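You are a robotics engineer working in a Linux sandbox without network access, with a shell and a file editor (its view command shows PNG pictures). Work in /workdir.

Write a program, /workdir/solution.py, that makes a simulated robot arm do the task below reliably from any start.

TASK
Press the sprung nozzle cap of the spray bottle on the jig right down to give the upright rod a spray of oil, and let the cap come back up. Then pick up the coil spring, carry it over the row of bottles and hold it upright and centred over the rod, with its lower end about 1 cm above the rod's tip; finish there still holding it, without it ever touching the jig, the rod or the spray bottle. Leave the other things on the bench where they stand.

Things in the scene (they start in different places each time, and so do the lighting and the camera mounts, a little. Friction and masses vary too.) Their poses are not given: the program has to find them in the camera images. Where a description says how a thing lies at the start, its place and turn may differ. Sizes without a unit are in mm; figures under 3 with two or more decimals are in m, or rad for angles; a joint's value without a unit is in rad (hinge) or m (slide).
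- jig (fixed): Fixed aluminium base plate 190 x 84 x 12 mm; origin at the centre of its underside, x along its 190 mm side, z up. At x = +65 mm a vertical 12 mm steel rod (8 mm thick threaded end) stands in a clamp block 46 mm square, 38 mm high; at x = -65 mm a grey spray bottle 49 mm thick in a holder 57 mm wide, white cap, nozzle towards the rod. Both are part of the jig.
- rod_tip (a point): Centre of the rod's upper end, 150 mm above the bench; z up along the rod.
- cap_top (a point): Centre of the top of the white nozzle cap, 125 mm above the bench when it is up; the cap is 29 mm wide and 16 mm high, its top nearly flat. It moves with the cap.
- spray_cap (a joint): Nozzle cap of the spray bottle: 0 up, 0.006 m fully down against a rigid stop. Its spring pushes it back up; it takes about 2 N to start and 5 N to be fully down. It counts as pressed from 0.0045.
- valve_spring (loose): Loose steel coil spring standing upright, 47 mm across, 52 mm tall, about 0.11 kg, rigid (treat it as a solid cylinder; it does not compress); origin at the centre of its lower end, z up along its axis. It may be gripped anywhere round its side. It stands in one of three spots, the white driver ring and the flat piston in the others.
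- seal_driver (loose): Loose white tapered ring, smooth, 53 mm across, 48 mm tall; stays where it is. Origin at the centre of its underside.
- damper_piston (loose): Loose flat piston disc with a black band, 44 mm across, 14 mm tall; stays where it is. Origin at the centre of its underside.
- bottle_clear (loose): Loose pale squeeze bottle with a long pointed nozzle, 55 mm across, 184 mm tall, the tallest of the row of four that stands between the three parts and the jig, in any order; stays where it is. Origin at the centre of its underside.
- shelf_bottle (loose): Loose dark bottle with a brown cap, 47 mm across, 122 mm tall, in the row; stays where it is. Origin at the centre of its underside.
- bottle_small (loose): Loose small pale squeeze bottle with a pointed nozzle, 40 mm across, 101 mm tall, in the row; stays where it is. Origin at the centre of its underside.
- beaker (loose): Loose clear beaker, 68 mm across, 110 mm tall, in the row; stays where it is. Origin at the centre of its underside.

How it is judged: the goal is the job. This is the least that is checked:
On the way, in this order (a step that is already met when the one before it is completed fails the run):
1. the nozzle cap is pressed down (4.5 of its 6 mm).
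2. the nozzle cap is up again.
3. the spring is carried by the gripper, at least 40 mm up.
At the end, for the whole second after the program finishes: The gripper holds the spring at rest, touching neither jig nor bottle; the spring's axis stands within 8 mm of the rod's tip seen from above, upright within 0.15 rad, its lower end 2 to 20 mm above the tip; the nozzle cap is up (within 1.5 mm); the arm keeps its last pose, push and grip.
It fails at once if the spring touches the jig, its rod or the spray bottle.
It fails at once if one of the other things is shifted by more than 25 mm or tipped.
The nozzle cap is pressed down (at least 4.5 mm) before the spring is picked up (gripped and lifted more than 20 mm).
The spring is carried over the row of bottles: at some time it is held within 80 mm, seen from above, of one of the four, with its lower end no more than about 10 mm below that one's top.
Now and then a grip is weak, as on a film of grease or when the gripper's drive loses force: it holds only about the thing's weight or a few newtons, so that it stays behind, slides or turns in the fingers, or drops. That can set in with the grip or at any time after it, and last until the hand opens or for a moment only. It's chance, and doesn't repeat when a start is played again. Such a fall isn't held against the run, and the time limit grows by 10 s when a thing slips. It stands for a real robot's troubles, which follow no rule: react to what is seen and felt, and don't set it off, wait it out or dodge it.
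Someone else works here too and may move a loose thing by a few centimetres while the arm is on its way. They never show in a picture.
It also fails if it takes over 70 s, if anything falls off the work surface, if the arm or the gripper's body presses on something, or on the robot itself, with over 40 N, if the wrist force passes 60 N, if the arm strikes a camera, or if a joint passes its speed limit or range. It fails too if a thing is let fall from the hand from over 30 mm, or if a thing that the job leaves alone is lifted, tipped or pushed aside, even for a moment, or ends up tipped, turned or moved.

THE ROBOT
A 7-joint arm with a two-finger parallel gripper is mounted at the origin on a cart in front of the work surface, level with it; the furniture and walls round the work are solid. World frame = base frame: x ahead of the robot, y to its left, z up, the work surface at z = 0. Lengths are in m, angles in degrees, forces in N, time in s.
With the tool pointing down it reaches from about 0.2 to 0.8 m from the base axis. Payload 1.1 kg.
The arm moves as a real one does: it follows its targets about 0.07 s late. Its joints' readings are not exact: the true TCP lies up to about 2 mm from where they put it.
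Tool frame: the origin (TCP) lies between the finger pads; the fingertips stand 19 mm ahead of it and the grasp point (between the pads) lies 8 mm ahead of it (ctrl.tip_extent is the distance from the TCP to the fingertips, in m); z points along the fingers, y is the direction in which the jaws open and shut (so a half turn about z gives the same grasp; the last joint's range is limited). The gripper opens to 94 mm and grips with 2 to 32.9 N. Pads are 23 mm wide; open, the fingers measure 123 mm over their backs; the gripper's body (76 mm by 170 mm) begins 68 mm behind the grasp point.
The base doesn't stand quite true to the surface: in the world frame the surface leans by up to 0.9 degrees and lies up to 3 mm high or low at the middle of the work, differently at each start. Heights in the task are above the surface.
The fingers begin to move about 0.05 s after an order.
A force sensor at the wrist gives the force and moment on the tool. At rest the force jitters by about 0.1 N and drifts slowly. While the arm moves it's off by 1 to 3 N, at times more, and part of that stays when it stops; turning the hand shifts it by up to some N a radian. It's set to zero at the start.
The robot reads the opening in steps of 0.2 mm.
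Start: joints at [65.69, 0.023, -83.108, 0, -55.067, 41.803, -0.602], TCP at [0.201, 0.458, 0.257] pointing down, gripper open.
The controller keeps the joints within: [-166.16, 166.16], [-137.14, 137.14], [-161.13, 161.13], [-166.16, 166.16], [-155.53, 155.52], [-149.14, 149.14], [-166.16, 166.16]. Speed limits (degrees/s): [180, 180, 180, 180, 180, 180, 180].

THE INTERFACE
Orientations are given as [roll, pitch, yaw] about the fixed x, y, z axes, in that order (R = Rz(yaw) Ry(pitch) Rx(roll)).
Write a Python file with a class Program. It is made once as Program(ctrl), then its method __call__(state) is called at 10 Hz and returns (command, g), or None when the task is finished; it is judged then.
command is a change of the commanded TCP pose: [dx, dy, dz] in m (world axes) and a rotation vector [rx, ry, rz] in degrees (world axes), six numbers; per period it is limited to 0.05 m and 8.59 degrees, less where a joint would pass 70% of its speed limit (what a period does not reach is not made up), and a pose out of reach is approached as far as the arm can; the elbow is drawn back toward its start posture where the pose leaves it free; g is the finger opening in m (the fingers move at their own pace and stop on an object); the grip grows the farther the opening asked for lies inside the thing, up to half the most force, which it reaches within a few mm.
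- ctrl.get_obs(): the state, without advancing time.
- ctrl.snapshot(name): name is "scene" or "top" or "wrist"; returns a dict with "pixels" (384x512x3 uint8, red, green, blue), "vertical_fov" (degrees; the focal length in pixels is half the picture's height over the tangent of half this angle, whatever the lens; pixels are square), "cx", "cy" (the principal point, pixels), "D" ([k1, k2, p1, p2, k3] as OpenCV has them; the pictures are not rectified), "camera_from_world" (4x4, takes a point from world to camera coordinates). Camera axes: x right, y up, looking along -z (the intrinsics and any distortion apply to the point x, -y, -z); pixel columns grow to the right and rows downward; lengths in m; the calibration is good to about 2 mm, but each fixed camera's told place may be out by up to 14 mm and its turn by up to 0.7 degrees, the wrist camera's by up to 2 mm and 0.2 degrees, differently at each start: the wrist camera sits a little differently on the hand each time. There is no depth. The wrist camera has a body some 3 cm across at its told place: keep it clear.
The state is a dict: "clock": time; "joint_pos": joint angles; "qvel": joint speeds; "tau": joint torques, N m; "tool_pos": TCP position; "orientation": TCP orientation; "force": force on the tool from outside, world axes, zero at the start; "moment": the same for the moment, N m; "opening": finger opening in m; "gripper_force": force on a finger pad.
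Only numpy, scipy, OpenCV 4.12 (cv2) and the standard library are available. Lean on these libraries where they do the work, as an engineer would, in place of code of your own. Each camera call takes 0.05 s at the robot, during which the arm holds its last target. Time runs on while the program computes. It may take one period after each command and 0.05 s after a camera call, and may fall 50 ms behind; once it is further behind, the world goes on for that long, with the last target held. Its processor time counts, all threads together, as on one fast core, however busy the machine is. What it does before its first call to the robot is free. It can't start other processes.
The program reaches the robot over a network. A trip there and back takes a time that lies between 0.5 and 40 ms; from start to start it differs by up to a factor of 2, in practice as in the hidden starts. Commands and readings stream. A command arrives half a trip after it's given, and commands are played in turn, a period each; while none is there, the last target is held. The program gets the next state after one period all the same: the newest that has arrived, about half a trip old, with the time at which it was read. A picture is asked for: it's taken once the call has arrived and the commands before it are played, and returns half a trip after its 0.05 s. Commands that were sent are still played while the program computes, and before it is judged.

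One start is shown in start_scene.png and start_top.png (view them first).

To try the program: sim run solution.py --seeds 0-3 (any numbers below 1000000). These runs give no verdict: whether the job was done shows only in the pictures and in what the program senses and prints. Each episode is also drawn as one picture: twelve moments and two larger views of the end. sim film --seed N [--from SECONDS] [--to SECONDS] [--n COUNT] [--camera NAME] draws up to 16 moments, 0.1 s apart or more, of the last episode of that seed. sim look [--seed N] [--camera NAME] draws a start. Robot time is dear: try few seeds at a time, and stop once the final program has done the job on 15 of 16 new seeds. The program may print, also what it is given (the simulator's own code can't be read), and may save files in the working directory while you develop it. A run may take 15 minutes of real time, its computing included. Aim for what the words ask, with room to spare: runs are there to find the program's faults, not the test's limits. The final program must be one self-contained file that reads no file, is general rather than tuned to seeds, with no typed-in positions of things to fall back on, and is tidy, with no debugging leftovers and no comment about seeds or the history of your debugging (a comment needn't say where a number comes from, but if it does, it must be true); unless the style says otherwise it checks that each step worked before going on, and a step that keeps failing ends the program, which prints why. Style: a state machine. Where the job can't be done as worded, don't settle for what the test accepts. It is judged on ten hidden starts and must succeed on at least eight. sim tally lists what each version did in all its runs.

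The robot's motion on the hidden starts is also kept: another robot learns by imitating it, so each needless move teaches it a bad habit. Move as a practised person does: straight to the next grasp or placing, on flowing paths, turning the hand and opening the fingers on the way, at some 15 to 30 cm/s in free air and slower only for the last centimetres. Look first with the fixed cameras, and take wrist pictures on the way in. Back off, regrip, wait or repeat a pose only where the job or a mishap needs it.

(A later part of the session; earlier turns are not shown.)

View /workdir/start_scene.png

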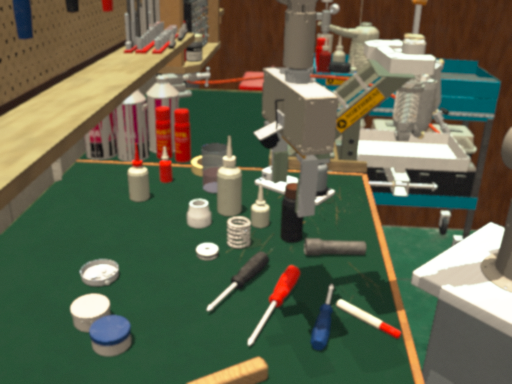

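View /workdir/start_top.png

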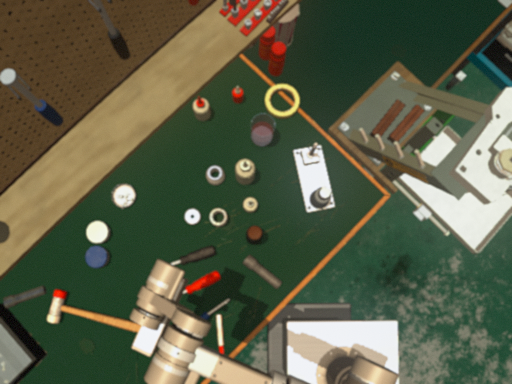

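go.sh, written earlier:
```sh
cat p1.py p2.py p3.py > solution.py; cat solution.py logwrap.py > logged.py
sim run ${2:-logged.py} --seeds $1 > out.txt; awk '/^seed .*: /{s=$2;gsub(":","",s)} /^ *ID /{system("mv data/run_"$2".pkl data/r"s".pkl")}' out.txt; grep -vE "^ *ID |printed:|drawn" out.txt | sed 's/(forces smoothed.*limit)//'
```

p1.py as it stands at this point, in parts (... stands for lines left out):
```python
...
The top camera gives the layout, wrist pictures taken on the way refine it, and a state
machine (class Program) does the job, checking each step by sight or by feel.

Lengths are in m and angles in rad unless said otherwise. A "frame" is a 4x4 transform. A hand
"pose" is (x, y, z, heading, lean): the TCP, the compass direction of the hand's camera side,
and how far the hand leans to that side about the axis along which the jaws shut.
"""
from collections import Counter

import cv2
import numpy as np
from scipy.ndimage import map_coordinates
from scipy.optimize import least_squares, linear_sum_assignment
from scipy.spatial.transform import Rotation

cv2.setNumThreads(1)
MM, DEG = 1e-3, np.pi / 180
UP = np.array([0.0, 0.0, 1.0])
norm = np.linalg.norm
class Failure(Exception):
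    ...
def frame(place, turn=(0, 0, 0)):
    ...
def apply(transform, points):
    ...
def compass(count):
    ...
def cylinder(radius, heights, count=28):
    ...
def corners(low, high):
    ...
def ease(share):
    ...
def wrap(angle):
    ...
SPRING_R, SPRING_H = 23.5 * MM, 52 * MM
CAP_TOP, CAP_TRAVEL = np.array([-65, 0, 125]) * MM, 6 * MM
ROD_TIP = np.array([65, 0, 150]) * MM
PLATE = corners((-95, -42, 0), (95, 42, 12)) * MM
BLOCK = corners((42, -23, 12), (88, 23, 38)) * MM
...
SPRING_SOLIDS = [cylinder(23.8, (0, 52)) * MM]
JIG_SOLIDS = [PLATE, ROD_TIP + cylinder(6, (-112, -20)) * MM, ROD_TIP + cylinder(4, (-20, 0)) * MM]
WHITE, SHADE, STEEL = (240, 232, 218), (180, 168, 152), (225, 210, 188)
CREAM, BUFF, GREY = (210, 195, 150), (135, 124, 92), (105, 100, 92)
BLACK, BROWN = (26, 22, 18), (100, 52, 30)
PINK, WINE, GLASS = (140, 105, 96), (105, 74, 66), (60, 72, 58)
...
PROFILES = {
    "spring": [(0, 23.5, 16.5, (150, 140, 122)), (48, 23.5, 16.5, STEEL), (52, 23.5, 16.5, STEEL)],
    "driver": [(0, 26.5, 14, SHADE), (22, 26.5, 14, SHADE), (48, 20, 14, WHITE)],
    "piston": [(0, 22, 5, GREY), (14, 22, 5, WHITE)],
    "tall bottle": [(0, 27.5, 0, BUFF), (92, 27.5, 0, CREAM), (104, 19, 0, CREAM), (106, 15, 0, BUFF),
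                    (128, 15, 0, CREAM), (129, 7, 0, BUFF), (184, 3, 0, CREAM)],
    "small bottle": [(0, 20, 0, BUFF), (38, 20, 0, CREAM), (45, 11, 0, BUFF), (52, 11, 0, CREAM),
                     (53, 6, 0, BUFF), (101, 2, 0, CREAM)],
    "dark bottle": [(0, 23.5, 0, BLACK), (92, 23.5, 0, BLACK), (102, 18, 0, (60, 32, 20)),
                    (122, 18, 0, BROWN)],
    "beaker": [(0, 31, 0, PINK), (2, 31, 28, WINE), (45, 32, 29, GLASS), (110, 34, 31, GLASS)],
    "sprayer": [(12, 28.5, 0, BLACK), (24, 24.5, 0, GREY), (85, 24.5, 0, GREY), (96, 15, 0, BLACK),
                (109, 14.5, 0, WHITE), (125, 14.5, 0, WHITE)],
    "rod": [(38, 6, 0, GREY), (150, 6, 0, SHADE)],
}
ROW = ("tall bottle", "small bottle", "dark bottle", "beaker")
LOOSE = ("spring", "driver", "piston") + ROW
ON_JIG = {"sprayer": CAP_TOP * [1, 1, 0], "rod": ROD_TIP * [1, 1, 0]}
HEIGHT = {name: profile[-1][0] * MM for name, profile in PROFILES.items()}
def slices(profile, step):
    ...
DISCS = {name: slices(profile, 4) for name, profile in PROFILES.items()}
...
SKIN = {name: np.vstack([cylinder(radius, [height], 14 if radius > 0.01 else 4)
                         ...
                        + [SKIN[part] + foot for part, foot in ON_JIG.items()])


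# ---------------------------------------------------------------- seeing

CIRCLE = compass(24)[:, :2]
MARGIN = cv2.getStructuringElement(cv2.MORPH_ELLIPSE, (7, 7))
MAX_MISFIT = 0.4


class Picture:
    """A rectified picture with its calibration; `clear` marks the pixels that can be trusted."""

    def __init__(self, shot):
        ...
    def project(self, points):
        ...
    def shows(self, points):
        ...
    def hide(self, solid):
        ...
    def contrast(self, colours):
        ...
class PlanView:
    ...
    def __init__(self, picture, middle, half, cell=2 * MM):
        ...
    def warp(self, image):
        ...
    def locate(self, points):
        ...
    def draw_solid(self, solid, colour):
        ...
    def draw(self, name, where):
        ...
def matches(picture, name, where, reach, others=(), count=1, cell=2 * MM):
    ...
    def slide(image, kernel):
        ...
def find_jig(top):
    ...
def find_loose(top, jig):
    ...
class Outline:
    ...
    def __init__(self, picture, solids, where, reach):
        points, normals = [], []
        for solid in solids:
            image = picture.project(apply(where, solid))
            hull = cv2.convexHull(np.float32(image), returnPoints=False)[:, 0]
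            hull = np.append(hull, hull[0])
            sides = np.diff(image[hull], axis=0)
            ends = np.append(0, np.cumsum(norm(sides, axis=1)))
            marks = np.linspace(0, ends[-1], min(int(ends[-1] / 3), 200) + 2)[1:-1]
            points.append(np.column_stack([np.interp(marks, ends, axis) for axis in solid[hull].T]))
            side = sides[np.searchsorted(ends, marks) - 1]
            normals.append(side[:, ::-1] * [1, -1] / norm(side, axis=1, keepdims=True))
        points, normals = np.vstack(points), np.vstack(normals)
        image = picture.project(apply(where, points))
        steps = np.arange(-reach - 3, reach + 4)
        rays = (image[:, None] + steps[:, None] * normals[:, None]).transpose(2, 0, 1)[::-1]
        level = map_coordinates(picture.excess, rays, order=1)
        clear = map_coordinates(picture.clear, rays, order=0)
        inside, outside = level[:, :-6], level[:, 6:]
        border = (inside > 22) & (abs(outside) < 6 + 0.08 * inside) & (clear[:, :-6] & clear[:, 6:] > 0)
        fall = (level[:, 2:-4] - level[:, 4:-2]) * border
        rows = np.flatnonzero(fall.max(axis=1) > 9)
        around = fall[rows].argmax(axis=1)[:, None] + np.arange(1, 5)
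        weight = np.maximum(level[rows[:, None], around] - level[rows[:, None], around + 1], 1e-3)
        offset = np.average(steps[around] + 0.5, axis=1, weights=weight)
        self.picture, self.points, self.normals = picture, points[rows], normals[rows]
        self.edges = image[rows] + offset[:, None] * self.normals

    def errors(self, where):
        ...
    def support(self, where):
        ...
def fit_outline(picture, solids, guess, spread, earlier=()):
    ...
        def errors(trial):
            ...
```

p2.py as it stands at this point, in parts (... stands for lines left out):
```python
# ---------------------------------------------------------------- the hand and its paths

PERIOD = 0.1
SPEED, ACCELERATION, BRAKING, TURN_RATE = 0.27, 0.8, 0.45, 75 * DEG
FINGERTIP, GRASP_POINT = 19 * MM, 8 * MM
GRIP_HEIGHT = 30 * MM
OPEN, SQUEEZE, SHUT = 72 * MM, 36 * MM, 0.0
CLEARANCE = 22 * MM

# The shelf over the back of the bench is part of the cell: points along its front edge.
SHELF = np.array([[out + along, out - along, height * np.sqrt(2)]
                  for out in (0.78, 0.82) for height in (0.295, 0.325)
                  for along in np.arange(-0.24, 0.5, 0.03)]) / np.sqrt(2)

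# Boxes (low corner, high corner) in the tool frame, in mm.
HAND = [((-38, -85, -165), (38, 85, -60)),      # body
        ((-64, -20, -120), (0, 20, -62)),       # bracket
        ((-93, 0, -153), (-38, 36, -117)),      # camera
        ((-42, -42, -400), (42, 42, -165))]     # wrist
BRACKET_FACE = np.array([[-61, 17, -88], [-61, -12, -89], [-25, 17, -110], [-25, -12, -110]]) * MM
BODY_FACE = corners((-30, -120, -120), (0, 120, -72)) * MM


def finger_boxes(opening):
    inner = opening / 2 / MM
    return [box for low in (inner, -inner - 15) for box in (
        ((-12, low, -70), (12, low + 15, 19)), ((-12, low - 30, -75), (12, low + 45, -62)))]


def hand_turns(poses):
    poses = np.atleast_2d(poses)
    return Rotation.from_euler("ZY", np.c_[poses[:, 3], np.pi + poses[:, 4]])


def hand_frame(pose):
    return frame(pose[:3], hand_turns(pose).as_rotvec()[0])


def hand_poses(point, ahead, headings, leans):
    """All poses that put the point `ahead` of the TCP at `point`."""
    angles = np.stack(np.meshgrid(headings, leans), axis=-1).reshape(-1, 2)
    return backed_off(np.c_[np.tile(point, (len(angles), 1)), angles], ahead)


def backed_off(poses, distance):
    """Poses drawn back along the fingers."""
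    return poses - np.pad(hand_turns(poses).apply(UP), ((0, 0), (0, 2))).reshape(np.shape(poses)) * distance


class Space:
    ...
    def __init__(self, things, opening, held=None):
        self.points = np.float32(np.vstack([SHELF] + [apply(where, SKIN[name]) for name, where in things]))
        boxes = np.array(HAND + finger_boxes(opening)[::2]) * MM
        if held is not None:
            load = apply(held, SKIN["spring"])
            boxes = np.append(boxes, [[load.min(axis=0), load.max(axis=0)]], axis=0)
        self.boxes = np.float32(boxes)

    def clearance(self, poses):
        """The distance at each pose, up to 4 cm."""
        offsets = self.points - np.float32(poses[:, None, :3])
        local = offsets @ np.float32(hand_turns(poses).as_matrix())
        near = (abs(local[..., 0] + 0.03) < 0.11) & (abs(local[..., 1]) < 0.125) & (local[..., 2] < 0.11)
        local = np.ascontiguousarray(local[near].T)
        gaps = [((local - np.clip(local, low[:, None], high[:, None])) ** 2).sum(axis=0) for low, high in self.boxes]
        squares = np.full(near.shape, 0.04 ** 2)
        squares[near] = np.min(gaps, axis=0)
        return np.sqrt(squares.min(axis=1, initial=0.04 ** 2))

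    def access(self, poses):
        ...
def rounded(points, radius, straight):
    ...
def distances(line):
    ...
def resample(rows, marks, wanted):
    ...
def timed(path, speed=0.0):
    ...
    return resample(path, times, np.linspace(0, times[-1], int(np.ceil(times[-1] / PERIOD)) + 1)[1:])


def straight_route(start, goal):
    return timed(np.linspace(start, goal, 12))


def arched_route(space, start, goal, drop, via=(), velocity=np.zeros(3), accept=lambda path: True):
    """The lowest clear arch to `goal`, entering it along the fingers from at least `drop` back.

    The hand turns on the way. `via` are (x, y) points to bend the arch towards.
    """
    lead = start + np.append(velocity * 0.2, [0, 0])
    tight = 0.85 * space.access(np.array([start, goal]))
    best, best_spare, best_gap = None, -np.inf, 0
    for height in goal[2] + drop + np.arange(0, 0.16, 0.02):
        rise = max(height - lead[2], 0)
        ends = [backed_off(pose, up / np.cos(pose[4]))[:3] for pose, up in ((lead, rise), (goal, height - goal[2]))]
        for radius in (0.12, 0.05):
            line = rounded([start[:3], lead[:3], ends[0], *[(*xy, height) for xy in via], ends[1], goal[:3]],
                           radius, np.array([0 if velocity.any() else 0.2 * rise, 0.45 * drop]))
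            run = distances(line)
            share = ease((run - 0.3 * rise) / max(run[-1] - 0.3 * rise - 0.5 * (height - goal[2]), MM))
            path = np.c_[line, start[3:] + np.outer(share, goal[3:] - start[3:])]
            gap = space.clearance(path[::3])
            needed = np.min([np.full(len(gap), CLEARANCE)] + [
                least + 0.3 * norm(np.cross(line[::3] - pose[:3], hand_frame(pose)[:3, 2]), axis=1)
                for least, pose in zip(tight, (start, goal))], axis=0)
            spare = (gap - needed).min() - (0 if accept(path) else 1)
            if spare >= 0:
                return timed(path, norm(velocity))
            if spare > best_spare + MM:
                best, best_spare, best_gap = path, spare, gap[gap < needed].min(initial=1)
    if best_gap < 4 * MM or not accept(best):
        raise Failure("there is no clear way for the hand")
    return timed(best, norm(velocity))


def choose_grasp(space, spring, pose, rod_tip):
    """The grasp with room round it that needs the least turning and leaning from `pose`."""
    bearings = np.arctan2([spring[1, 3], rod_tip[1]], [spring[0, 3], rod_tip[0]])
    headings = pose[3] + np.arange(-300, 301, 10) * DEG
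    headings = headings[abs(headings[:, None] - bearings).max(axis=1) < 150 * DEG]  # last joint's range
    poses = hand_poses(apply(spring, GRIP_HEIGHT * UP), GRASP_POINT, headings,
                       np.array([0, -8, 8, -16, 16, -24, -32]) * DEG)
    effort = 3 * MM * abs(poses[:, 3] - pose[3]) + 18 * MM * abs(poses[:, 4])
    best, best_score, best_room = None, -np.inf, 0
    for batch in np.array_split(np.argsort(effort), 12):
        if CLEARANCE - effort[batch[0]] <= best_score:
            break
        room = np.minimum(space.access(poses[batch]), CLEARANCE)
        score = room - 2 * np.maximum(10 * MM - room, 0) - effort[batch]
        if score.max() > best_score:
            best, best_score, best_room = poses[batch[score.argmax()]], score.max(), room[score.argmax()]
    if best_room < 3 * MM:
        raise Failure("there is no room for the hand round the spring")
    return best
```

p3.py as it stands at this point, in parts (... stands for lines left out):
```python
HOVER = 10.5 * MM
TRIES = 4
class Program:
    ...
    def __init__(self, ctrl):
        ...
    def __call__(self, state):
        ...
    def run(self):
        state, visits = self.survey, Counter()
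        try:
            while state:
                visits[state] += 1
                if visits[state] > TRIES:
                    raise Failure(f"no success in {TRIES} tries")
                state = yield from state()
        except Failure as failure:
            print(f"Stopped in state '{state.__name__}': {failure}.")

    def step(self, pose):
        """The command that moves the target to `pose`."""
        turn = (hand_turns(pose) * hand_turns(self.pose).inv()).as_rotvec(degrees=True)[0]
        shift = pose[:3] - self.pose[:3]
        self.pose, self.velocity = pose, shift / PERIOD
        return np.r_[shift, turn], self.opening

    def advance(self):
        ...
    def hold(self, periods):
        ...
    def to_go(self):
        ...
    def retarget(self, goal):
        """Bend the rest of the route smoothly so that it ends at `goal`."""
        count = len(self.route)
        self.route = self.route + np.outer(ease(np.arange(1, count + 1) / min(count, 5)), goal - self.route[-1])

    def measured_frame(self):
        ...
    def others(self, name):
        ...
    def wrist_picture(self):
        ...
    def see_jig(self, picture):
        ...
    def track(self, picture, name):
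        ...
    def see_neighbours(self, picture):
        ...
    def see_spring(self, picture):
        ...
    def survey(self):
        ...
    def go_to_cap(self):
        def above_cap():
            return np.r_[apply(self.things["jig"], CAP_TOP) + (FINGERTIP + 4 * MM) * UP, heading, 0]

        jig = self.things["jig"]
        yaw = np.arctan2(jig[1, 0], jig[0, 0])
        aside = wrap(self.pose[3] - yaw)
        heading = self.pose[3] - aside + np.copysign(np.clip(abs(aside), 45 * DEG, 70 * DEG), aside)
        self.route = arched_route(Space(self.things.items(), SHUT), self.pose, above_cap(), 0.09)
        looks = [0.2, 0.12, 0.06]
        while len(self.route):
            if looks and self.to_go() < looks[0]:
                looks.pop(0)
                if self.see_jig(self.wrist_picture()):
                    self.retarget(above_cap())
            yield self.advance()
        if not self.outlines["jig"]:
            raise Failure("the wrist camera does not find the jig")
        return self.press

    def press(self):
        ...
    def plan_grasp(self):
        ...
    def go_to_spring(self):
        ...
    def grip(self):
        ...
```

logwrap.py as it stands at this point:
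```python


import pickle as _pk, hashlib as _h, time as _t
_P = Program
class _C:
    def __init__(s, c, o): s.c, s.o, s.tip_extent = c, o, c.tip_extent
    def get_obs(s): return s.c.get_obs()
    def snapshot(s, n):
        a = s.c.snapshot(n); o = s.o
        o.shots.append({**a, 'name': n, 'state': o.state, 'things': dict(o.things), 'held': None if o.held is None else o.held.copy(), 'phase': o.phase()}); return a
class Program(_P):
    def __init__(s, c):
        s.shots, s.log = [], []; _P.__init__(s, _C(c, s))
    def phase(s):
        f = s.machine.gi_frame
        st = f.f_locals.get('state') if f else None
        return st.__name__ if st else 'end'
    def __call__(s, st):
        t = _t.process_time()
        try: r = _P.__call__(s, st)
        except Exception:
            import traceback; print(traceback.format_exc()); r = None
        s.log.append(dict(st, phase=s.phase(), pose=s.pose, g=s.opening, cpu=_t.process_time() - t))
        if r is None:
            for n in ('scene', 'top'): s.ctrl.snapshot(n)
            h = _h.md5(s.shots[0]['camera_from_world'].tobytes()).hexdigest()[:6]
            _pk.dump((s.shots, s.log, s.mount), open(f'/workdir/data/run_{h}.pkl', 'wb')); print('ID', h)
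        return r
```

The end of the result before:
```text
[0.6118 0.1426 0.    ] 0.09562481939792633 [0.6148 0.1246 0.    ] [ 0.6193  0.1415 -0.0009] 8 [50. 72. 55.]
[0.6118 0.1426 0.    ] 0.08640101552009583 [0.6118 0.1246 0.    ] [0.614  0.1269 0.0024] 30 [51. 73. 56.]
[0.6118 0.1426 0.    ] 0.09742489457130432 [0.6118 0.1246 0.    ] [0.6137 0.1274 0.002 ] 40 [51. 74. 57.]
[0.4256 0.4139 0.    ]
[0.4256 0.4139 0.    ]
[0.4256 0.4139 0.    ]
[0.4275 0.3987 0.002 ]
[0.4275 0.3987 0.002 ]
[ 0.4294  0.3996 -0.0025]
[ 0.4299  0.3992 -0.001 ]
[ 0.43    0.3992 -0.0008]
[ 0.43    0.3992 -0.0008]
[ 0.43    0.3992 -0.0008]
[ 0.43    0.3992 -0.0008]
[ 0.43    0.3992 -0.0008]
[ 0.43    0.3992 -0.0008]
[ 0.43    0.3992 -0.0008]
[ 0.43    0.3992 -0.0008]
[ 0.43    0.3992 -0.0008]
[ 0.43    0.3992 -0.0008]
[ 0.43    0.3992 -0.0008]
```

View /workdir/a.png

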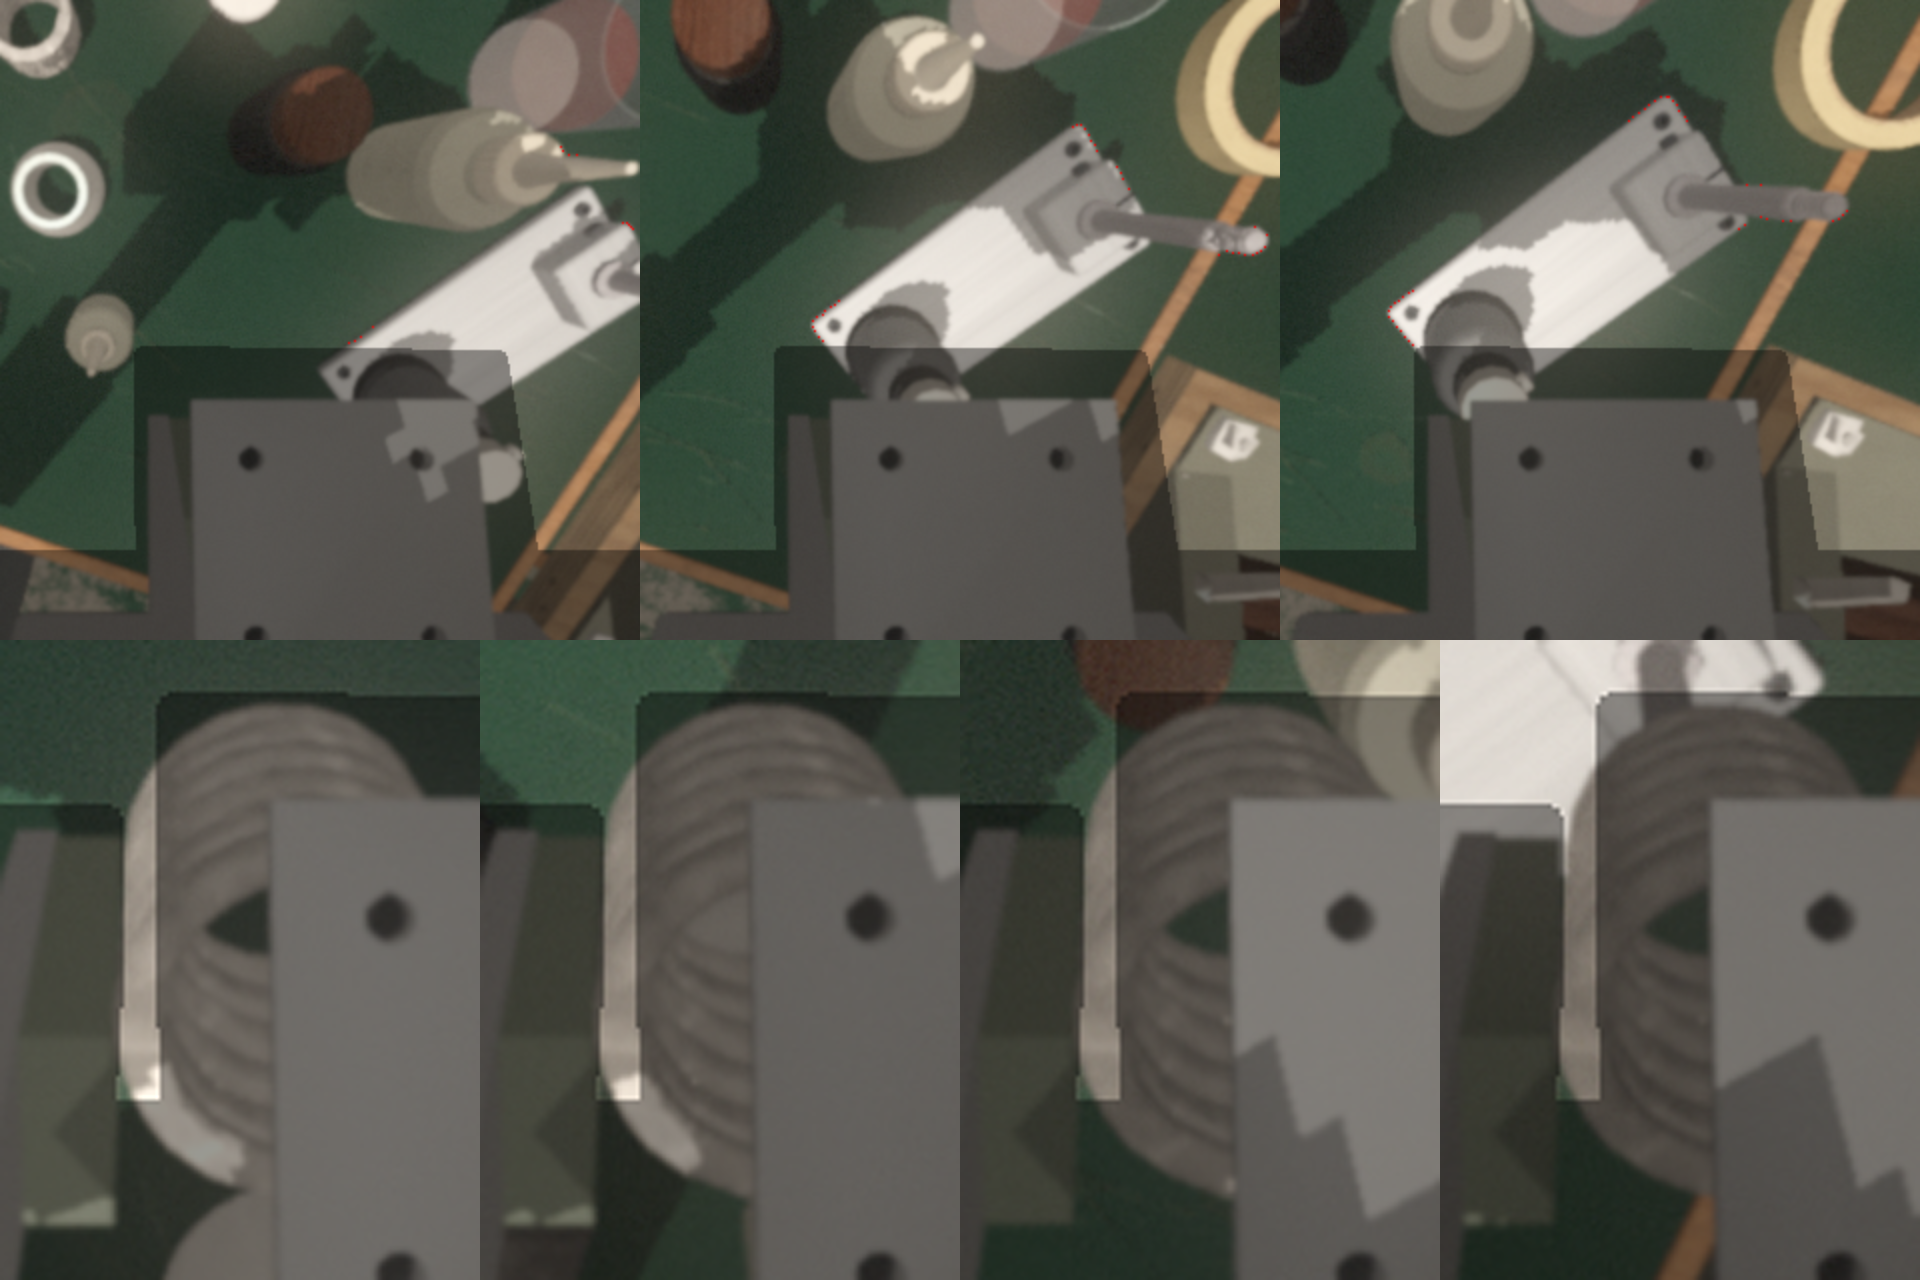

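```bash
cd /workdir; python3 - <<'E'
import pickle,numpy as np
L,S,M=pickle.load(open('data/r14.pkl','rb'))
from scipy.optimize import least_squares
Q=np.radians([s['joint_pos'] for s in S]);P=np.array([s['tool_pos'] for s in S])
for s in S[::12]+S[-14:-13]: print(np.hypot(*s['tool_pos'][:2]).round(3),s['tool_pos'][2].round(3),s['joint_pos'].round())
a1=Q[:,1];a2=a1-Q[:,2];a3=a2-Q[:,4];print(np.degrees(a3+Q[:,5])[::20])
A=np.vstack([np.c_[np.sin(a1),np.sin(a2),np.sin(a3),0*a1],np.c_[np.cos(a1),np.cos(a2),np.cos(a3),1+0*a1]])
print(np.linalg.lstsq(A,np.r_[np.hypot(P[:,0],P[:,1]),P[:,2]],rcond=None)[:2])
E
```

```text
0.5 0.257 [ 66.   0. -83.   0. -55.  42.  -1.]
0.473 0.248 [ 37.  -4. -88.   0. -57.  40. -30.]
0.563 0.166 [ 12.  12. -82.   0. -48.  38. -55.]
0.562 0.147 [ 11.  13. -84.   0. -48.  36. -55.]
0.562 0.14 [ 11.  13. -84.   0. -47.  36. -55.]
0.562 0.139 [ 11.  13. -84.   0. -47.  36. -55.]
0.553 0.185 [ 25.  10. -82.   0. -50.  38. -41.]
0.587 0.045 [ 42.  22. -85.   0. -42.  31. -24.]
0.587 0.133 [ 42.  17. -80.   0. -46.  37. -24.]
0.635 0.259 [ 21.  22. -60.   0. -47.  51. -45.]
0.693 0.202 [ 12.  33. -53.   0. -41.  52. -55.]
0.688 0.232 [ 12.  32. -51.   0. -42.  55. -54.]
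[180.10549235 180.11089608 179.99073622 180.02865179 179.93039655
 180.04053491 179.94279482]
(array([ 0.32430853,  0.42025004,  0.12442788, -0.02445241]), array([9.38065013e-05]))
```

```bash
cd /workdir; python3 - <<'E'
s=open('p1.py').read()
old=s[s.index("        inside, outside = level"):s.index("        fall = (level")]
s=s.replace(old,'''        green = map_coordinates(picture.pixels[..., 1] - picture.pixels[..., 0], rays, order=1) > 2
        inside, outside = level[:, :-6], level[:, 6:]
        border = green[:, 6:] & (inside > 20) & (outside < 0.5 * inside) & (clear[:, :-6] & clear[:, 6:] > 0)
''')
s=s.replace("fall.max(axis=1) > 9","fall.max(axis=1) > 8")
s+='''

def bracket_outline(picture):
    """The part of the wrist picture that the bracket on the hand covers, from its two clear edges."""
    def strongest_edge(strip):
        return np.median(norm(strip[2:] - strip[:-2], axis=2), axis=1).argmax() + 1

    top = 196 + strongest_edge(picture.pixels[196:234, 300:410]) - 4
    left = 268 + strongest_edge(picture.pixels[235:320, 268:302].swapaxes(0, 1)) - 4
    return np.int32([[left, top], [left + 150, top], [left + 170, 384], [left, 384]])


class HeldSpring:
    """Follows the spring in the fingers by the pattern of its coils in the wrist picture.

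    Between flat pads it can slide along its axis and turn about the axis of the jaws.
    """

    def __init__(self, picture, tool, spring):
        self.gripped = self.in_tool = np.linalg.inv(tool) @ spring
        self.slide = self.turn = 0.0
        eye = apply(np.linalg.inv(spring), picture.camera[:3, 3])
        grid = np.mgrid[-50:50:1.0, -50:50:1.0].reshape(2, -1).T * MM
        rays = np.c_[grid, np.full(len(grid), SPRING_H)] - eye
        depths = (np.linspace(SPRING_H, 0, 40) - eye[2]) / (SPRING_H - eye[2])
        radius = norm(eye[:2] + rays[:, None, :2] * depths[:, None], axis=2)
        hits = (radius > SPRING_R - 6 * MM) & (radius < SPRING_R - MM)
        points = (eye + rays * depths[hits.argmax(axis=1), None])[hits.any(axis=1)]
        pattern = self.sample(picture, picture.project(apply(spring, points))[None])[0]
        self.points, self.pattern = points[pattern != 0], pattern[pattern != 0]

    @staticmethod
    def sample(picture, pixels):
        light = np.log(picture.pixels[..., 0] + picture.pixels[..., 1] + 20)
        ridges = cv2.GaussianBlur(light, (0, 0), 0.8) - cv2.GaussianBlur(light, (0, 0), 2.0)
        return cv2.remap(ridges.clip(-0.03, 0.03) * picture.clear, np.float32(pixels), None, cv2.INTER_LINEAR)

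    def slipped(self, slide, turn):
        return frame((0, 0, 0), (0, turn, 0)) @ self.gripped @ frame(-slide * UP)

    def update(self, picture, tool):
        """Measure the slip since the grip; False if the spring is not recognised."""
        best = np.array([15 * MM, 0])
        for slides, turns in ((np.arange(-18, 19, 1.5), np.arange(-28, 29, 4)),
                              (np.arange(-1.5, 2, 0.5), np.arange(-3, 4))):
            trials = best + np.stack(np.meshgrid(slides * MM, turns * DEG), axis=-1).reshape(-1, 2)
            views = np.float32([picture.matrix @ tool @ self.slipped(*trial) for trial in trials])
            image = views[..., :3] @ np.float32(self.points.T) + views[..., 3:]
            seen = self.sample(picture, (image[:, :2] / image[:, 2:]).swapaxes(1, 2))
            scores = seen @ self.pattern / (norm(seen, axis=1) * norm(self.pattern) + 1e-9)
            best = trials[scores.argmax()]
        self.score = scores.max()
        if self.score < 0.25:
            return False
        self.slide, self.turn = best
        self.in_tool = self.slipped(*best)
        return True
'''
open('p1.py','w').write(s)

s=open('p2.py').read()
s=s.replace(s[s.index("BRACKET_FACE ="):s.index("def hand_turns")],'''BODY_ROW = 322  # the hand's body fills the wrist picture from here down
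SHOULDER, WRIST_BACK, ARM_REACH = 0.28 * UP, 0.3, 0.8


def finger_boxes(opening):
    inner = opening / 2 / MM
    return [((-12, low, -70), (12, low + 15, 19)) for low in (inner, -inner - 15)]


''')
s=s.replace("finger_boxes(opening)[::2]","finger_boxes(opening)")
s=s.replace('''        """The distance at each pose, up to 4 cm."""
        offsets = self.points - np.float32(poses[:, None, :3])
        local = offsets @ np.float32(hand_turns(poses).as_matrix())
''','''        """The distance at each pose, up to 4 cm; the end of the arm's reach counts as a wall."""
        axes = np.float32(hand_turns(poses).as_matrix())
        reach = ARM_REACH - norm(poses[:, :3] - WRIST_BACK * axes[..., 2] - SHOULDER, axis=1)
        local = (self.points - np.float32(poses[:, None, :3])) @ axes
''')
s=s.replace("return np.sqrt(squares.min(axis=1, initial=0.04 ** 2))","return np.minimum(np.sqrt(squares.min(axis=1)), reach)")
s=s.replace(s[s.index("def arched_route"):s.index("def choose_grasp")],'''def arches(start, goal, drop, vias, velocity):
    """Ever higher and squarer arches from `start` to `goal`, the hand turning on the way."""
    lead = start + np.append(velocity * 0.2, [0, 0])
    for via, above, radius in product(vias, drop + np.arange(0, 0.15, 0.02), (0.12, 0.05)):
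        height = goal[2] + above
        rise = max(height - lead[2], 0)
        first, last = (backed_off(pose, up / np.cos(pose[4]))[:3] for pose, up in ((lead, rise), (goal, above)))
        middle = [] if via is None else [(*via, height)]
        line = rounded([start[:3], lead[:3], first, *middle, last, goal[:3]], radius,
                       np.array([0 if velocity.any() else 0.2 * rise, 0.45 * drop]))
        run = distances(line) - 0.3 * rise
        share = ease(run / max(run[-1] - 0.5 * above, MM))
        yield np.c_[line, start[3:] + np.outer(share, goal[3:] - start[3:])]


def arched_route(space, start, goal, drop, velocity, vias=(None,), accept=lambda path: True):
    """The lowest clear arch that `accept` agrees to, coming down on `goal` by at least `drop`.

    `vias` are alternative (x, y) points to bend the arch towards, in order of preference.
    """
    ends = np.array([start, goal])
    tightest, fingers = 0.85 * space.access(ends), hand_turns(ends).apply(UP)
    best, best_spare, best_gap = None, -np.inf, 0
    for path in filter(accept, arches(start, goal, drop, vias, velocity)):
        gap = space.clearance(path[::3])
        aside = norm(np.cross(path[::3, None, :3] - ends[:, :3], fingers), axis=2)
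        spare = gap - (tightest + 0.3 * aside).min(axis=1).clip(max=CLEARANCE)
        if spare.min() > best_spare + MM:
            best, best_spare, best_gap = path, spare.min(), gap[spare < 0].min(initial=1)
        if best_spare > -MM:
            break
    if best_gap < 4 * MM:
        raise Failure("there is no clear way for the hand")
    return timed(best, norm(velocity))


def headings_at(point, heading):
    """Headings in steps from `heading` that the last joint allows with the hand at `point`."""
    headings = heading + np.arange(-300, 301, 10) * DEG
    return headings[abs(headings - np.arctan2(point[1], point[0])) < 145 * DEG]


def easiest_pose(space, poses, start, purpose):
    """Of `poses`, the one with room round it that needs least turning from `start` and least lean."""
    effort = 3 * MM * abs(poses[:, 3] - start[3]) + 18 * MM * abs(poses[:, 4])
    best, best_score, best_room = None, -np.inf, 0
    for batch in np.array_split(np.argsort(effort), 12):
        if CLEARANCE - effort[batch[0]] <= best_score:
            break
        room = np.minimum(space.access(poses[batch]), CLEARANCE)
        score = room - 2 * np.maximum(10 * MM - room, 0) - effort[batch]
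        if score.max() > best_score:
            best, best_score, best_room = poses[batch[score.argmax()]], score.max(), room[score.argmax()]
    if best_room < 2 * MM:
        raise Failure(f"there is no room to {purpose}")
    return best


def grasp_pose(space, spring, start):
    """The pose for gripping the standing spring."""
    point = apply(spring, GRIP_HEIGHT * UP)
    poses = np.array([(*point, *angles) for angles in product(headings_at(point, start[3]), LEANS)])
    return easiest_pose(space, backed_off(poses, GRASP_POINT), start, "grip the spring")


def holding(held, foot, heading):
    """The pose that has the spring (`held`, in the tool frame) upright, its lower end at `foot`."""
    pose = np.r_[foot, heading, np.arctan2(held[0, 2], -held[2, 2])]
    pose[:3] -= hand_frame(pose)[:3, :3] @ held[:3, 3]
    return pose


def placing_pose(space, held, foot, start):
    poses = np.array([holding(held, foot, heading) for heading in headings_at(foot, start[3])])
    return easiest_pose(space, poses, start, "bring the spring in")


def row_crossings(tops, start, goal):
    """Points over the bottles (`tops`) by which to go from `start` to `goal`, shortest way first.

    None stands for the straight way, where that passes over one of them already.
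    """
    line = np.linspace(start[:2], goal[:2], 60)
    vias, straight = [], []
    for top in tops[:, :2]:
        offset = min(line - top, key=norm)
        if norm(offset) < OVER_BOTTLE - 8 * MM:
            straight = [None]
        else:
            vias.append(top + offset / norm(offset) * (OVER_BOTTLE - 22 * MM))
    return straight + sorted(vias, key=lambda via: norm(via - line[0]) + norm(via - line[-1]))[:2]
''')
s=s[:s.index("def choose_grasp")]
s=s.replace(s[s.index("def hand_poses"):s.index("def backed_off")],"")
s=s.replace("CLEARANCE = 22 * MM\n","""LEANS = np.array([0, -8, 8, -16, 16, -24, 24, -32]) * DEG
CLEARANCE = 22 * MM
OVER_BOTTLE = 60 * MM  # how near, seen from above, the spring passes a bottle of the row
""")
open('p2.py','w').write(s)
s=open('p1.py').read().replace("from collections import Counter\n","from collections import Counter\nfrom itertools import product\n");open('p1.py','w').write(s)
E
cat > p3.py <<'E'


# ---------------------------------------------------------------- the job

HOVER = 10 * MM
PRESS_FORCE, BUMP_FORCE, FIRM_GRIP = 7.5, 12.0, 10.0  # N
MAX_SLIDE, MAX_TURN = 16 * MM, 14 * DEG  # more slip than this calls for a new grip
TRIES = 5


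class Program:
    """The state machine. Each state yields one command per period and returns the next state.

    survey > go_to_cap > press_cap > release_cap > go_to_spring > grip > carry > confirm
    After a mishap: put_down > regrip, or find_spring > look_from_above > go_to_spring.
    """

    def __init__(self, ctrl):
        self.ctrl = ctrl
        self.state = None                   # the newest readings
        self.pose = self.home = None        # the commanded pose, and the one at the start
        self.velocity = np.zeros(3)
        self.opening = SHUT
        self.route = []                     # poses still to be commanded
        self.mount = self.bracket = None    # the tool and its bracket as the wrist camera has them
        self.things = {}                    # name: frame; for the spring, where it last stood
        self.top_error = np.eye(4)          # corrects places seen by the top camera
        self.outlines = {"jig": [], "spring": []}
        self.free_force = 0.0               # upward force reading just above the cap
        self.held = None
        self.machine = self.run()

    def __call__(self, state):
        self.state = state
        return next(self.machine, None)

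    def run(self):
        state, visits = self.survey, Counter()
        try:
            while state:
                visits[state] += 1
                if visits[state] > TRIES:
                    raise Failure(f"no success in {TRIES} tries")
                state = yield from state()
            print("Done: the rod is sprayed and the spring is held over its tip.")
        except Failure as failure:
            print(f"Stopped in state '{state.__name__}': {failure}.")

    def mishap(self, what, state):
        print(f"{self.state['clock']:.1f} s: {what}; next: {state.__name__}.")
        return state

    # ---- moving

    def step(self, pose):
        """The command that moves the target to `pose`."""
        turn = (hand_turns(pose) * hand_turns(self.pose).inv()).as_rotvec(degrees=True)[0]
        shift = pose[:3] - self.pose[:3]
        self.pose, self.velocity = pose, shift / PERIOD
        return np.r_[shift, turn], self.opening

    def step_up(self, height):
        return self.step(self.pose + [0, 0, height, 0, 0])

    def advance(self):
        pose, self.route = self.route[0], self.route[1:]
        return self.step(pose)

    def hold(self, periods):
        for _ in range(periods):
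            yield self.step(self.pose)

    def follow(self, route):
        for pose in route:
            yield self.step(pose)

    def brake(self):
        for _ in range(2 * self.velocity.any()):
            yield self.step(self.pose + np.r_[0.45 * PERIOD * self.velocity, 0, 0])
        self.velocity = np.zeros(3)

    def to_go(self):
        return distances(np.vstack([self.pose, self.route]))[-1]

    def due(self, marks):
        """Whether the route has passed one of `marks`, distances from its end, which it strikes off."""
        count, to_go = len(marks), self.to_go()
        marks[:] = [mark for mark in marks if mark < to_go]
        return len(marks) < count

    def retarget(self, goal):
        """Bend the rest of the route smoothly so that it ends at `goal`."""
        count = len(self.route)
        self.route = self.route + np.outer(ease(np.arange(1, count + 1) / min(count, 4)), goal - self.route[-1])

    # ---- sensing

    def measured_frame(self):
        turn = Rotation.from_euler("xyz", self.state["orientation"], degrees=True)
        return frame(self.state["tool_pos"], turn.as_rotvec())

    def bumped(self):
        return norm(self.state["force"]) > BUMP_FORCE

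    def spring_in_jaws(self):
        return abs(self.state["opening"] - 2 * SPRING_R) < 3.5 * MM

    def others(self, name):
        return [item for item in self.things.items() if item[0] != name]

    def over_rod(self):
        return apply(self.things["jig"], ROD_TIP) + HOVER * UP

    def wrist_picture(self):
        """A wrist picture with the hand's own parts masked."""
        picture = Picture(self.ctrl.snapshot("wrist"))
        if self.mount is None:
            self.mount = np.linalg.inv(picture.camera) @ self.measured_frame()
            self.bracket = bracket_outline(picture)
        cv2.fillConvexPoly(picture.clear, self.bracket, 0)
        picture.clear[BODY_ROW:] = 0
        for box in finger_boxes(self.state["opening"]):
            picture.hide(apply(picture.camera @ self.mount, corners(*box) * MM))
        return picture

    def see_jig(self, picture):
        """Refine the jig's frame; the first sight of it also corrects the top camera's layout."""
        jig, earlier = self.things["jig"], self.outlines["jig"]
        if not earlier:
            misfit, jig = matches(picture, "jig", jig, 0.045, cell=3 * MM)[0]
            if misfit > MAX_MISFIT:
                return
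        spread = np.array([5 * MM, 5 * MM, 3 * MM, 0.2 * DEG, 0.2 * DEG, 2 * DEG])
        jig, outline = fit_outline(picture, JIG_SOLIDS, jig, spread, earlier)
        if outline.support(jig) < 35:
            return
        earlier.append(outline)
        shift = frame(jig[:3, 3] - self.things["jig"][:3, 3])
        self.top_error = shift @ self.top_error
        self.things = {name: shift @ where for name, where in self.things.items()}
        self.things["jig"] = jig

    def recheck_jig(self, picture):
        """Refine the jig's place from the hand's final stance, which cancels the mounting errors."""
        picture.hide(apply(picture.camera @ self.mount @ self.held.in_tool, SPRING_SOLIDS[0]))
        jig, outline = fit_outline(picture, JIG_SOLIDS, self.things["jig"], np.array([1, 1, 0, 0, 0, 0]) * MM)
        if outline.support(jig) >= 30 and norm(jig[:3, 3] - self.things["jig"][:3, 3]) < 6 * MM:
            self.things["jig"] = jig

    def track(self, picture, name, reach=0.06):
        """Where a loose thing stands now, or None if the picture does not tell."""
        if picture.shows(apply(self.things[name], SKIN[name])) < 0.3:
            return None
        misfit, where = matches(picture, name, self.things[name], reach, self.others(name), cell=2.5 * MM)[0]
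        return where if misfit < SURE_MISFIT else None

    def see_neighbours(self, picture):
        for name in LOOSE[1:]:
            where = self.track(picture, name)
            if where is not None and picture.shows(apply(where, SKIN[name])) > 0.7:
                self.things[name] = where

    def see_spring(self, picture, reach=0.06):
        """Find the standing spring near its last place; views of it unmoved also fix its height."""
        spring, earlier = self.track(picture, "spring", reach), self.outlines["spring"]
        if spring is None:
            return False
        if norm(spring[:2, 3] - self.things["spring"][:2, 3]) > 6 * MM:
            earlier = []
        spring, outline = fit_outline(picture, SPRING_SOLIDS, spring, np.array([5, 5, 1, 0, 0, 0]) * MM, earlier)
        if outline.support(spring) < 18:
            return False
        self.things["spring"], self.outlines["spring"] = spring, earlier + [outline]
        return True

    def grip_is_sound(self, picture):
        """Measure the spring's slip; False if it is too much to carry on with."""
        return (self.held.update(picture, picture.camera @ self.mount)
                and self.held.slide < MAX_SLIDE and abs(self.held.turn) < MAX_TURN)

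    # ---- states

    def survey(self):
        top = Picture(self.ctrl.snapshot("top"))
        self.wrist_picture()
        jig = find_jig(top)
        self.things = {**find_loose(top, jig), "jig": jig}
        tool = self.measured_frame()
        self.pose = self.home = np.r_[tool[:3, 3], np.arctan2(-tool[1, 0], -tool[0, 0]), 0]
        yield from self.hold(0)
        return self.go_to_cap

    def go_to_cap(self):
        """Bring the shut fingertips just over the cap, turned so that the rod is in view too."""
        def over_cap():
            return np.r_[apply(self.things["jig"], CAP_TOP) + (FINGERTIP + 3 * MM) * UP, heading, 0]

        jig = self.things["jig"]
        aside = wrap(self.pose[3] - np.arctan2(jig[1, 0], jig[0, 0]))
        heading = self.pose[3] - aside + np.copysign(np.clip(abs(aside), 45 * DEG, 75 * DEG), aside)
        self.route = arched_route(Space(self.things.items(), SHUT), self.pose, over_cap(), 0.09, self.velocity)
        looks = [0.2, 0.13, 0.07]
        while len(self.route):
            if self.due(looks):
                self.see_jig(self.wrist_picture())
                if not looks and not self.outlines["jig"]:
                    raise Failure("the wrist camera does not find the jig")
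                self.retarget(over_cap())
            yield self.advance()
        return self.press_cap

    def press_cap(self):
        """Push down until the force tells of the rigid stop."""
        stop = apply(self.things["jig"], CAP_TOP)[2] + FINGERTIP - CAP_TRAVEL
        forces = []
        while self.pose[2] > stop - 9 * MM:
            forces.append(self.state["force"][2])
            self.free_force = np.median(forces[:3])
            if forces[-1] - self.free_force > PRESS_FORCE:
                break
            yield self.step_up(-2 * MM if self.pose[2] > stop + MM else -MM)
        yield from self.hold(2)
        if (self.state["force"][2] - self.free_force > PRESS_FORCE - 1
                and abs(self.state["tool_pos"][2] - stop) < 5 * MM):
            return self.release_cap
        self.outlines["jig"].clear()
        return self.mishap("the cap's stop was not felt where it should be", self.go_to_cap)

    def release_cap(self):
        """Ease off, feeling the cap follow the fingertips up from its stop."""
        stop, followed = self.state["tool_pos"][2], 0.0
        while self.pose[2] < stop + 2 * CAP_TRAVEL:
            yield self.step_up(2.5 * MM)
            if self.state["force"][2] - self.free_force > 1:
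                followed = self.state["tool_pos"][2] - stop
            if followed > 1.5 * MM:
                return self.go_to_spring
        return self.mishap("the cap did not come back up", self.press_cap)

    def plan_grasp(self, drop):
        space = Space(self.others("spring"), OPEN)
        grasp = grasp_pose(space, self.things["spring"], self.pose)
        self.route = arched_route(space, self.pose, grasp, drop, self.velocity)
        return space

    def go_to_spring(self):
        """Reach for the spring, watching on the way whether it or its neighbours have been moved."""
        planned = self.plan_grasp(0.1)
        looks, seen = list(SPRING_LOOKS), False
        while len(self.route):
            if self.bumped():
                return self.mishap("the hand touched something", self.find_spring)
            if norm(self.state["tool_pos"] - apply(self.things["jig"], CAP_TOP)) > FINGERTIP + 3 * MM:
                self.opening = OPEN
            if self.due(looks) and len(self.route) > 2:
                picture, before = self.wrist_picture(), self.things["spring"][:3, 3]
                seen_before, seen = seen, self.see_spring(picture)
                if not (looks or seen or seen_before):
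                    return self.mishap("the spring is not where it stood", self.find_spring)
                moved = self.things["spring"][:3, 3] - before
                if norm(moved) < 10 * MM:
                    self.retarget(self.route[-1] + np.r_[moved, 0, 0])
                    yield self.advance()
                self.see_neighbours(picture)
                room = Space(self.others("spring"), OPEN).clearance(self.route)
                if norm(moved) >= 10 * MM or (room < np.minimum(0.6 * planned.clearance(self.route), 10 * MM)).any():
                    planned = self.plan_grasp(np.clip(self.pose[2] - self.route[-1, 2] - 0.03, 0.07, 0.1))
                    looks = [mark for mark in SPRING_LOOKS if mark < self.to_go() - 0.03]
            yield self.advance()
        return self.grip

    def grip(self):
        """Shut the fingers, and note how the spring sits in them."""
        self.opening = SQUEEZE
        yield from self.hold(3)
        for _ in range(3):
            if self.state["gripper_force"] < FIRM_GRIP:
                yield from self.hold(1)
        if not self.spring_in_jaws():
            return self.mishap("the fingers missed the spring", self.find_spring)
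        picture = self.wrist_picture()
        tool = picture.camera @ self.mount
        centred = apply(tool, apply(np.linalg.inv(tool), self.things["spring"][:3, 3]) * [1, 0, 1])
        spring, _ = fit_outline(picture, SPRING_SOLIDS, frame(centred), np.array([1, 1, 0, 0, 0, 0]) * MM)
        self.things["spring"], self.outlines["spring"] = spring, []
        self.held = HeldSpring(picture, tool, spring)
        if self.state["gripper_force"] < FIRM_GRIP:
            return self.mishap("the grip is weak", self.regrip)
        return self.carry

    def carry(self):
        """Lift the spring over the row and down to the rod, making up for a small slip."""
        def over_row(path):
            offsets = (path[:, :3] + hand_turns(path).apply(self.held.in_tool[:3, 3]))[:, None] - tops
            return ((norm(offsets[..., :2], axis=2) < OVER_BOTTLE) & (offsets[..., 2] > 10 * MM)).any()

        tops = np.array([apply(self.things[name], HEIGHT[name] * UP) for name in ROW])
        space = Space(self.others("spring"), 2 * SPRING_R, self.held.in_tool)
        goal = placing_pose(space, self.held.in_tool, self.over_rod(), self.pose)
        vias = row_crossings(tops, self.things["spring"][:3, 3], self.over_rod())
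        self.route = arched_route(space, self.pose, goal, 0.04, self.velocity, vias, over_row)
        looks = [self.to_go() - 0.03, self.to_go() - 0.17, 0.07]
        while len(self.route):
            if not self.spring_in_jaws():
                return self.mishap("the spring has left the fingers", self.find_spring)
            if self.bumped():
                raise Failure("the hand or the spring ran into something")
            just_lifted = self.state["tool_pos"][2] < 0.1
            if just_lifted and self.state["gripper_force"] < FIRM_GRIP:
                return self.mishap("the grip has weakened", self.put_down)
            if self.due(looks):
                picture = self.wrist_picture()
                if not self.grip_is_sound(picture) or just_lifted and self.held.slide > 3 * MM:
                    return self.mishap("the spring is slipping", self.put_down)
                if not looks:
                    self.recheck_jig(picture)
                self.retarget(holding(self.held.in_tool, self.over_rod(), goal[3]))
            yield self.advance()
        return self.confirm

    def confirm(self):
        """Check that the spring rests in a firm grip in the right place, and trim that if need be."""
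        yield from self.hold(3)
        if not self.spring_in_jaws():
            return self.mishap("the spring has left the fingers", self.find_spring)
        picture, slide = self.wrist_picture(), self.held.slide
        if not self.grip_is_sound(picture) or self.state["gripper_force"] < FIRM_GRIP:
            return self.mishap("the grip does not hold", self.put_down)
        self.recheck_jig(picture)
        spring = self.measured_frame() @ self.held.in_tool
        if (norm(spring[:3, 3] - self.over_rod()) < 3.5 * MM and norm(spring[:2, 2]) < 0.07
                and self.held.slide - slide < 1.2 * MM):
            return None
        self.pose = np.r_[self.state["tool_pos"], self.pose[3:]]
        yield from self.follow(straight_route(self.pose, holding(self.held.in_tool, self.over_rod(), self.pose[3])))
        return self.confirm

    def put_down(self):
        """Stand the spring back on its spot, feeling for the bench."""
        yield from self.brake()
        foot = self.things["spring"][:3, 3] + 3 * MM * UP
        goal = holding(self.held.in_tool, foot, self.pose[3])
        if norm(np.cross(goal[:3] - self.pose[:3], hand_frame(goal)[:3, 2])) < 10 * MM:
            self.route = straight_route(self.pose, goal)
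        else:
            space = Space(self.others("spring"), OPEN, self.held.in_tool)
            goal = placing_pose(space, self.held.in_tool, foot, self.pose)
            self.route = arched_route(space, self.pose, goal, max(self.pose[2] - goal[2], 0.05), self.velocity)
        while len(self.route) and self.spring_in_jaws() and self.state["force"][2] < 5:
            yield self.advance()
        while self.pose[2] > goal[2] - 9 * MM and self.spring_in_jaws() and self.state["force"][2] < 2:
            yield self.step_up(-1.5 * MM)
        if not self.spring_in_jaws():
            return self.mishap("the spring has left the fingers", self.find_spring)
        if self.state["tool_pos"][2] > goal[2] + 25 * MM:
            raise Failure("something is in the way of putting the spring down")
        return self.regrip

    def regrip(self):
        """Open the fingers round the standing spring and bring them back to gripping height."""
        self.opening = OPEN
        yield from self.hold(3)
        grasp = np.r_[apply(self.things["spring"], GRIP_HEIGHT * UP), self.pose[3:]]
        yield from self.follow(straight_route(self.pose, backed_off(grasp, GRASP_POINT)))
        return self.grip

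    def find_spring(self):
        """Open the hand, get clear of the bench and look for the spring near its spot."""
        self.opening = OPEN
        yield from self.brake()
        if self.pose[2] < 0.13:
            yield from self.follow(straight_route(self.pose, backed_off(self.pose, 0.14 - self.pose[2])))
        yield from self.hold(3)
        return self.go_to_spring if self.see_spring(self.wrist_picture(), reach=0.12) else self.look_from_above

    def look_from_above(self):
        """Take the arm out of the top camera's view and survey the loose things again."""
        if norm(self.pose - self.home) > MM:
            space = Space(self.others("spring"), OPEN)
            yield from self.follow(arched_route(space, self.pose, self.home, 0, self.velocity))
        yield from self.hold(2)
        top = Picture(self.ctrl.snapshot("top"))
        found = find_loose(top, np.linalg.inv(self.top_error) @ self.things["jig"])
        if matches(top, "spring", found["spring"], 4 * MM)[0][0] > SURE_MISFIT:
            raise Failure("the spring no longer stands upright on the bench")
        self.things.update({name: self.top_error @ where for name, where in found.items()})
        return self.go_to_spring
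E
sed -i 's/^MAX_MISFIT = 0.4/SURE_MISFIT, MAX_MISFIT = 0.22, 0.4/' p1.py
sed -i 's/^TRIES = 5/SPRING_LOOKS = (0.34, 0.23, 0.13, 0.06)  # wrist pictures, by distance still to go\nTRIES = 5/' p3.py
sed -i "s/o.held.copy()/(o.held.in_tool, o.held.slide, o.held.turn, getattr(o.held,'score',1))/" logwrap.py
cat >> logwrap.py <<'E'
    def grip_is_sound(s, p):
        r = _P.grip_is_sound(s, p); h = s.held
        print('  held %.1f: slide %.1f turn %.0f score %.2f f %.1f' % (s.state['clock'], h.slide/MM, h.turn/DEG, h.score, s.state['gripper_force'])); return r
    def recheck_jig(s, p):
        a = s.over_rod(); _P.recheck_jig(s, p); print('  recheck', ((s.over_rod()-a)/MM).round(1)[:2])
    def see_spring(s, p, reach=.06):
        a = s.things['spring'][:3,3]; r = _P.see_spring(s, p, reach); print('  spring %.1f'%s.state['clock'], r, ((s.things['spring'][:3,3]-a)/MM).round(1)); return r
    def see_neighbours(s, p):
        a = dict(s.things); _P.see_neighbours(s, p)
        for n in a:
            d = (s.things[n]-a[n])[:2,3]/MM
            if norm(d) > 6: print('  moved', n, d.round())
    def plan_grasp(s, d):
        sp = _P.plan_grasp(s, d); print('  plan', (s.route[-1,3:]/DEG).round(), 'room %.0f' % (sp.access(s.route[-1:])[0]/MM)); return sp
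    def release_cap(s):
        print('  stop err %.1f force %.1f' % ((s.state['tool_pos'][2]-apply(s.things['jig'],CAP_TOP)[2]-.013)/MM, s.state['force'][2]), [len(o.points) for o in s.outlines['jig']], (s.top_error[:3,3]/MM).round(), (s.things['jig'][:2,2]/DEG).round(1))
        return (yield from _P.release_cap(s))
E
bash go.sh 0-3
```

```text
seed 0: ran (11.26 s, 0.11 s of it while the program computed)
  peaks : {'wrist_N': 10.2, 'joint_speed': 0.28}
      stop err -3.0 force 9.9 [103, 144, 193] [-6.  1.  4.] [ 0.2 -0.3]
      plan [25.  0.] room 9
      spring 4.9 True [-3.5 -2.1 -0. ]
      spring 5.4 True [-0.3 -0.9  1.6]
      moved driver [-8. -5.]
      spring 5.8 True [-0.1  0.1  0.2]
      spring 6.2 True [-0.1  0.1 -0.6]
      held 7.4: slide 0.5 turn 0 score 0.70 f 16.4
      held 8.1: slide 0.0 turn 0 score 0.75 f 16.4
      held 8.8: slide 0.5 turn 0 score 0.47 f 16.4
      recheck [-0.4 -0.3]
      held 9.8: slide 0.5 turn 0 score 0.72 f 16.4
      recheck [-0.   0.3]
    Done: the rod is sprayed and the spring is held over its tip.
seed 1: ran (10.46 s, 0.1 s of it while the program computed)
  peaks : {'wrist_N': 10.22, 'joint_speed': 0.22}
      stop err -2.6 force 9.5 [92, 178, 186] [ 10. -19.   1.] [1.  0.3]
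      plan [96.  0.] room 18
      spring 4.3 False [0. 0. 0.]
      spring 4.8 False [0. 0. 0.]
      spring 5.3 True [-0.5  2.1 -3.4]
      spring 5.7 True [-0.1 -0.2  0.8]
      held 6.9: slide 0.0 turn 0 score 0.98 f 16.4
      held 7.6: slide 0.5 turn 0 score 0.79 f 16.4
      held 8.1: slide 0.0 turn 0 score 0.72 f 16.4
      recheck [ 0.2 -0.8]
      held 9.0: slide 0.0 turn 0 score 0.78 f 16.4
      recheck [-0.3  0.8]
    Done: the rod is sprayed and the spring is held over its tip.
seed 2: ran (14.93 s, 0.08 s of it while the program computed)
  peaks : {'wrist_N': 10.15, 'joint_speed': 0.33}; upsets: ['valve_spring was moved 19 mm at 8.6 s']
    4.5 s: the cap's stop was not felt where it should be; next: go_to_cap.
      stop err -3.7 force 10.0 [164, 164, 160] [-10.  -4.  -0.] [ 1.  -1.3]
      plan [128.   0.] room 22
      spring 8.1 False [0. 0. 0.]
      spring 8.6 True [-1.7  1.   0.5]
      spring 9.1 True [17.1 -8.3  0.5]
      plan [141.   8.] room 23
      spring 9.8 True [-0.2 -0.1  0. ]
      held 11.0: slide 0.0 turn 0 score 0.89 f 16.4
      held 11.6: slide 5.0 turn -2 score 0.86 f 16.5
      held 12.6: slide 5.0 turn -1 score 0.81 f 16.5
      recheck [0.9 1.9]
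      held 13.5: slide 5.0 turn -2 score 0.81 f 16.5
      recheck [0.9 0.7]
    Done: the rod is sprayed and the spring is held over its tip.
seed 3: ran (11.0 s, 0.1 s of it while the program computed)
  peaks : {'wrist_N': 11.42, 'joint_speed': 0.24}; upsets: ['valve_spring was moved 25 mm at 5.7 s']
      stop err -4.6 force 10.1 [109, 145, 173] [ 2. 12.  0.] [-0.2 -0.4]
      plan [96. -8.] room 22
      spring 5.7 False [0. 0. 0.]
      spring 6.2 False [0. 0. 0.]
      spring 6.5 True [-15.6  21.5  -0.5]
      plan [154.  24.] room 21
      spring 7.3 True [-0.  -0.1  0.2]
      spring 7.8 True [ 0.1  0.1 -0. ]
      spring 8.4 True [ 0.2  0.3 -0.6]
      spring 8.7 True [ 0.2  0.3 -0.3]
    Stopped in state 'carry': there is no room to bring the spring in.
4 run
```

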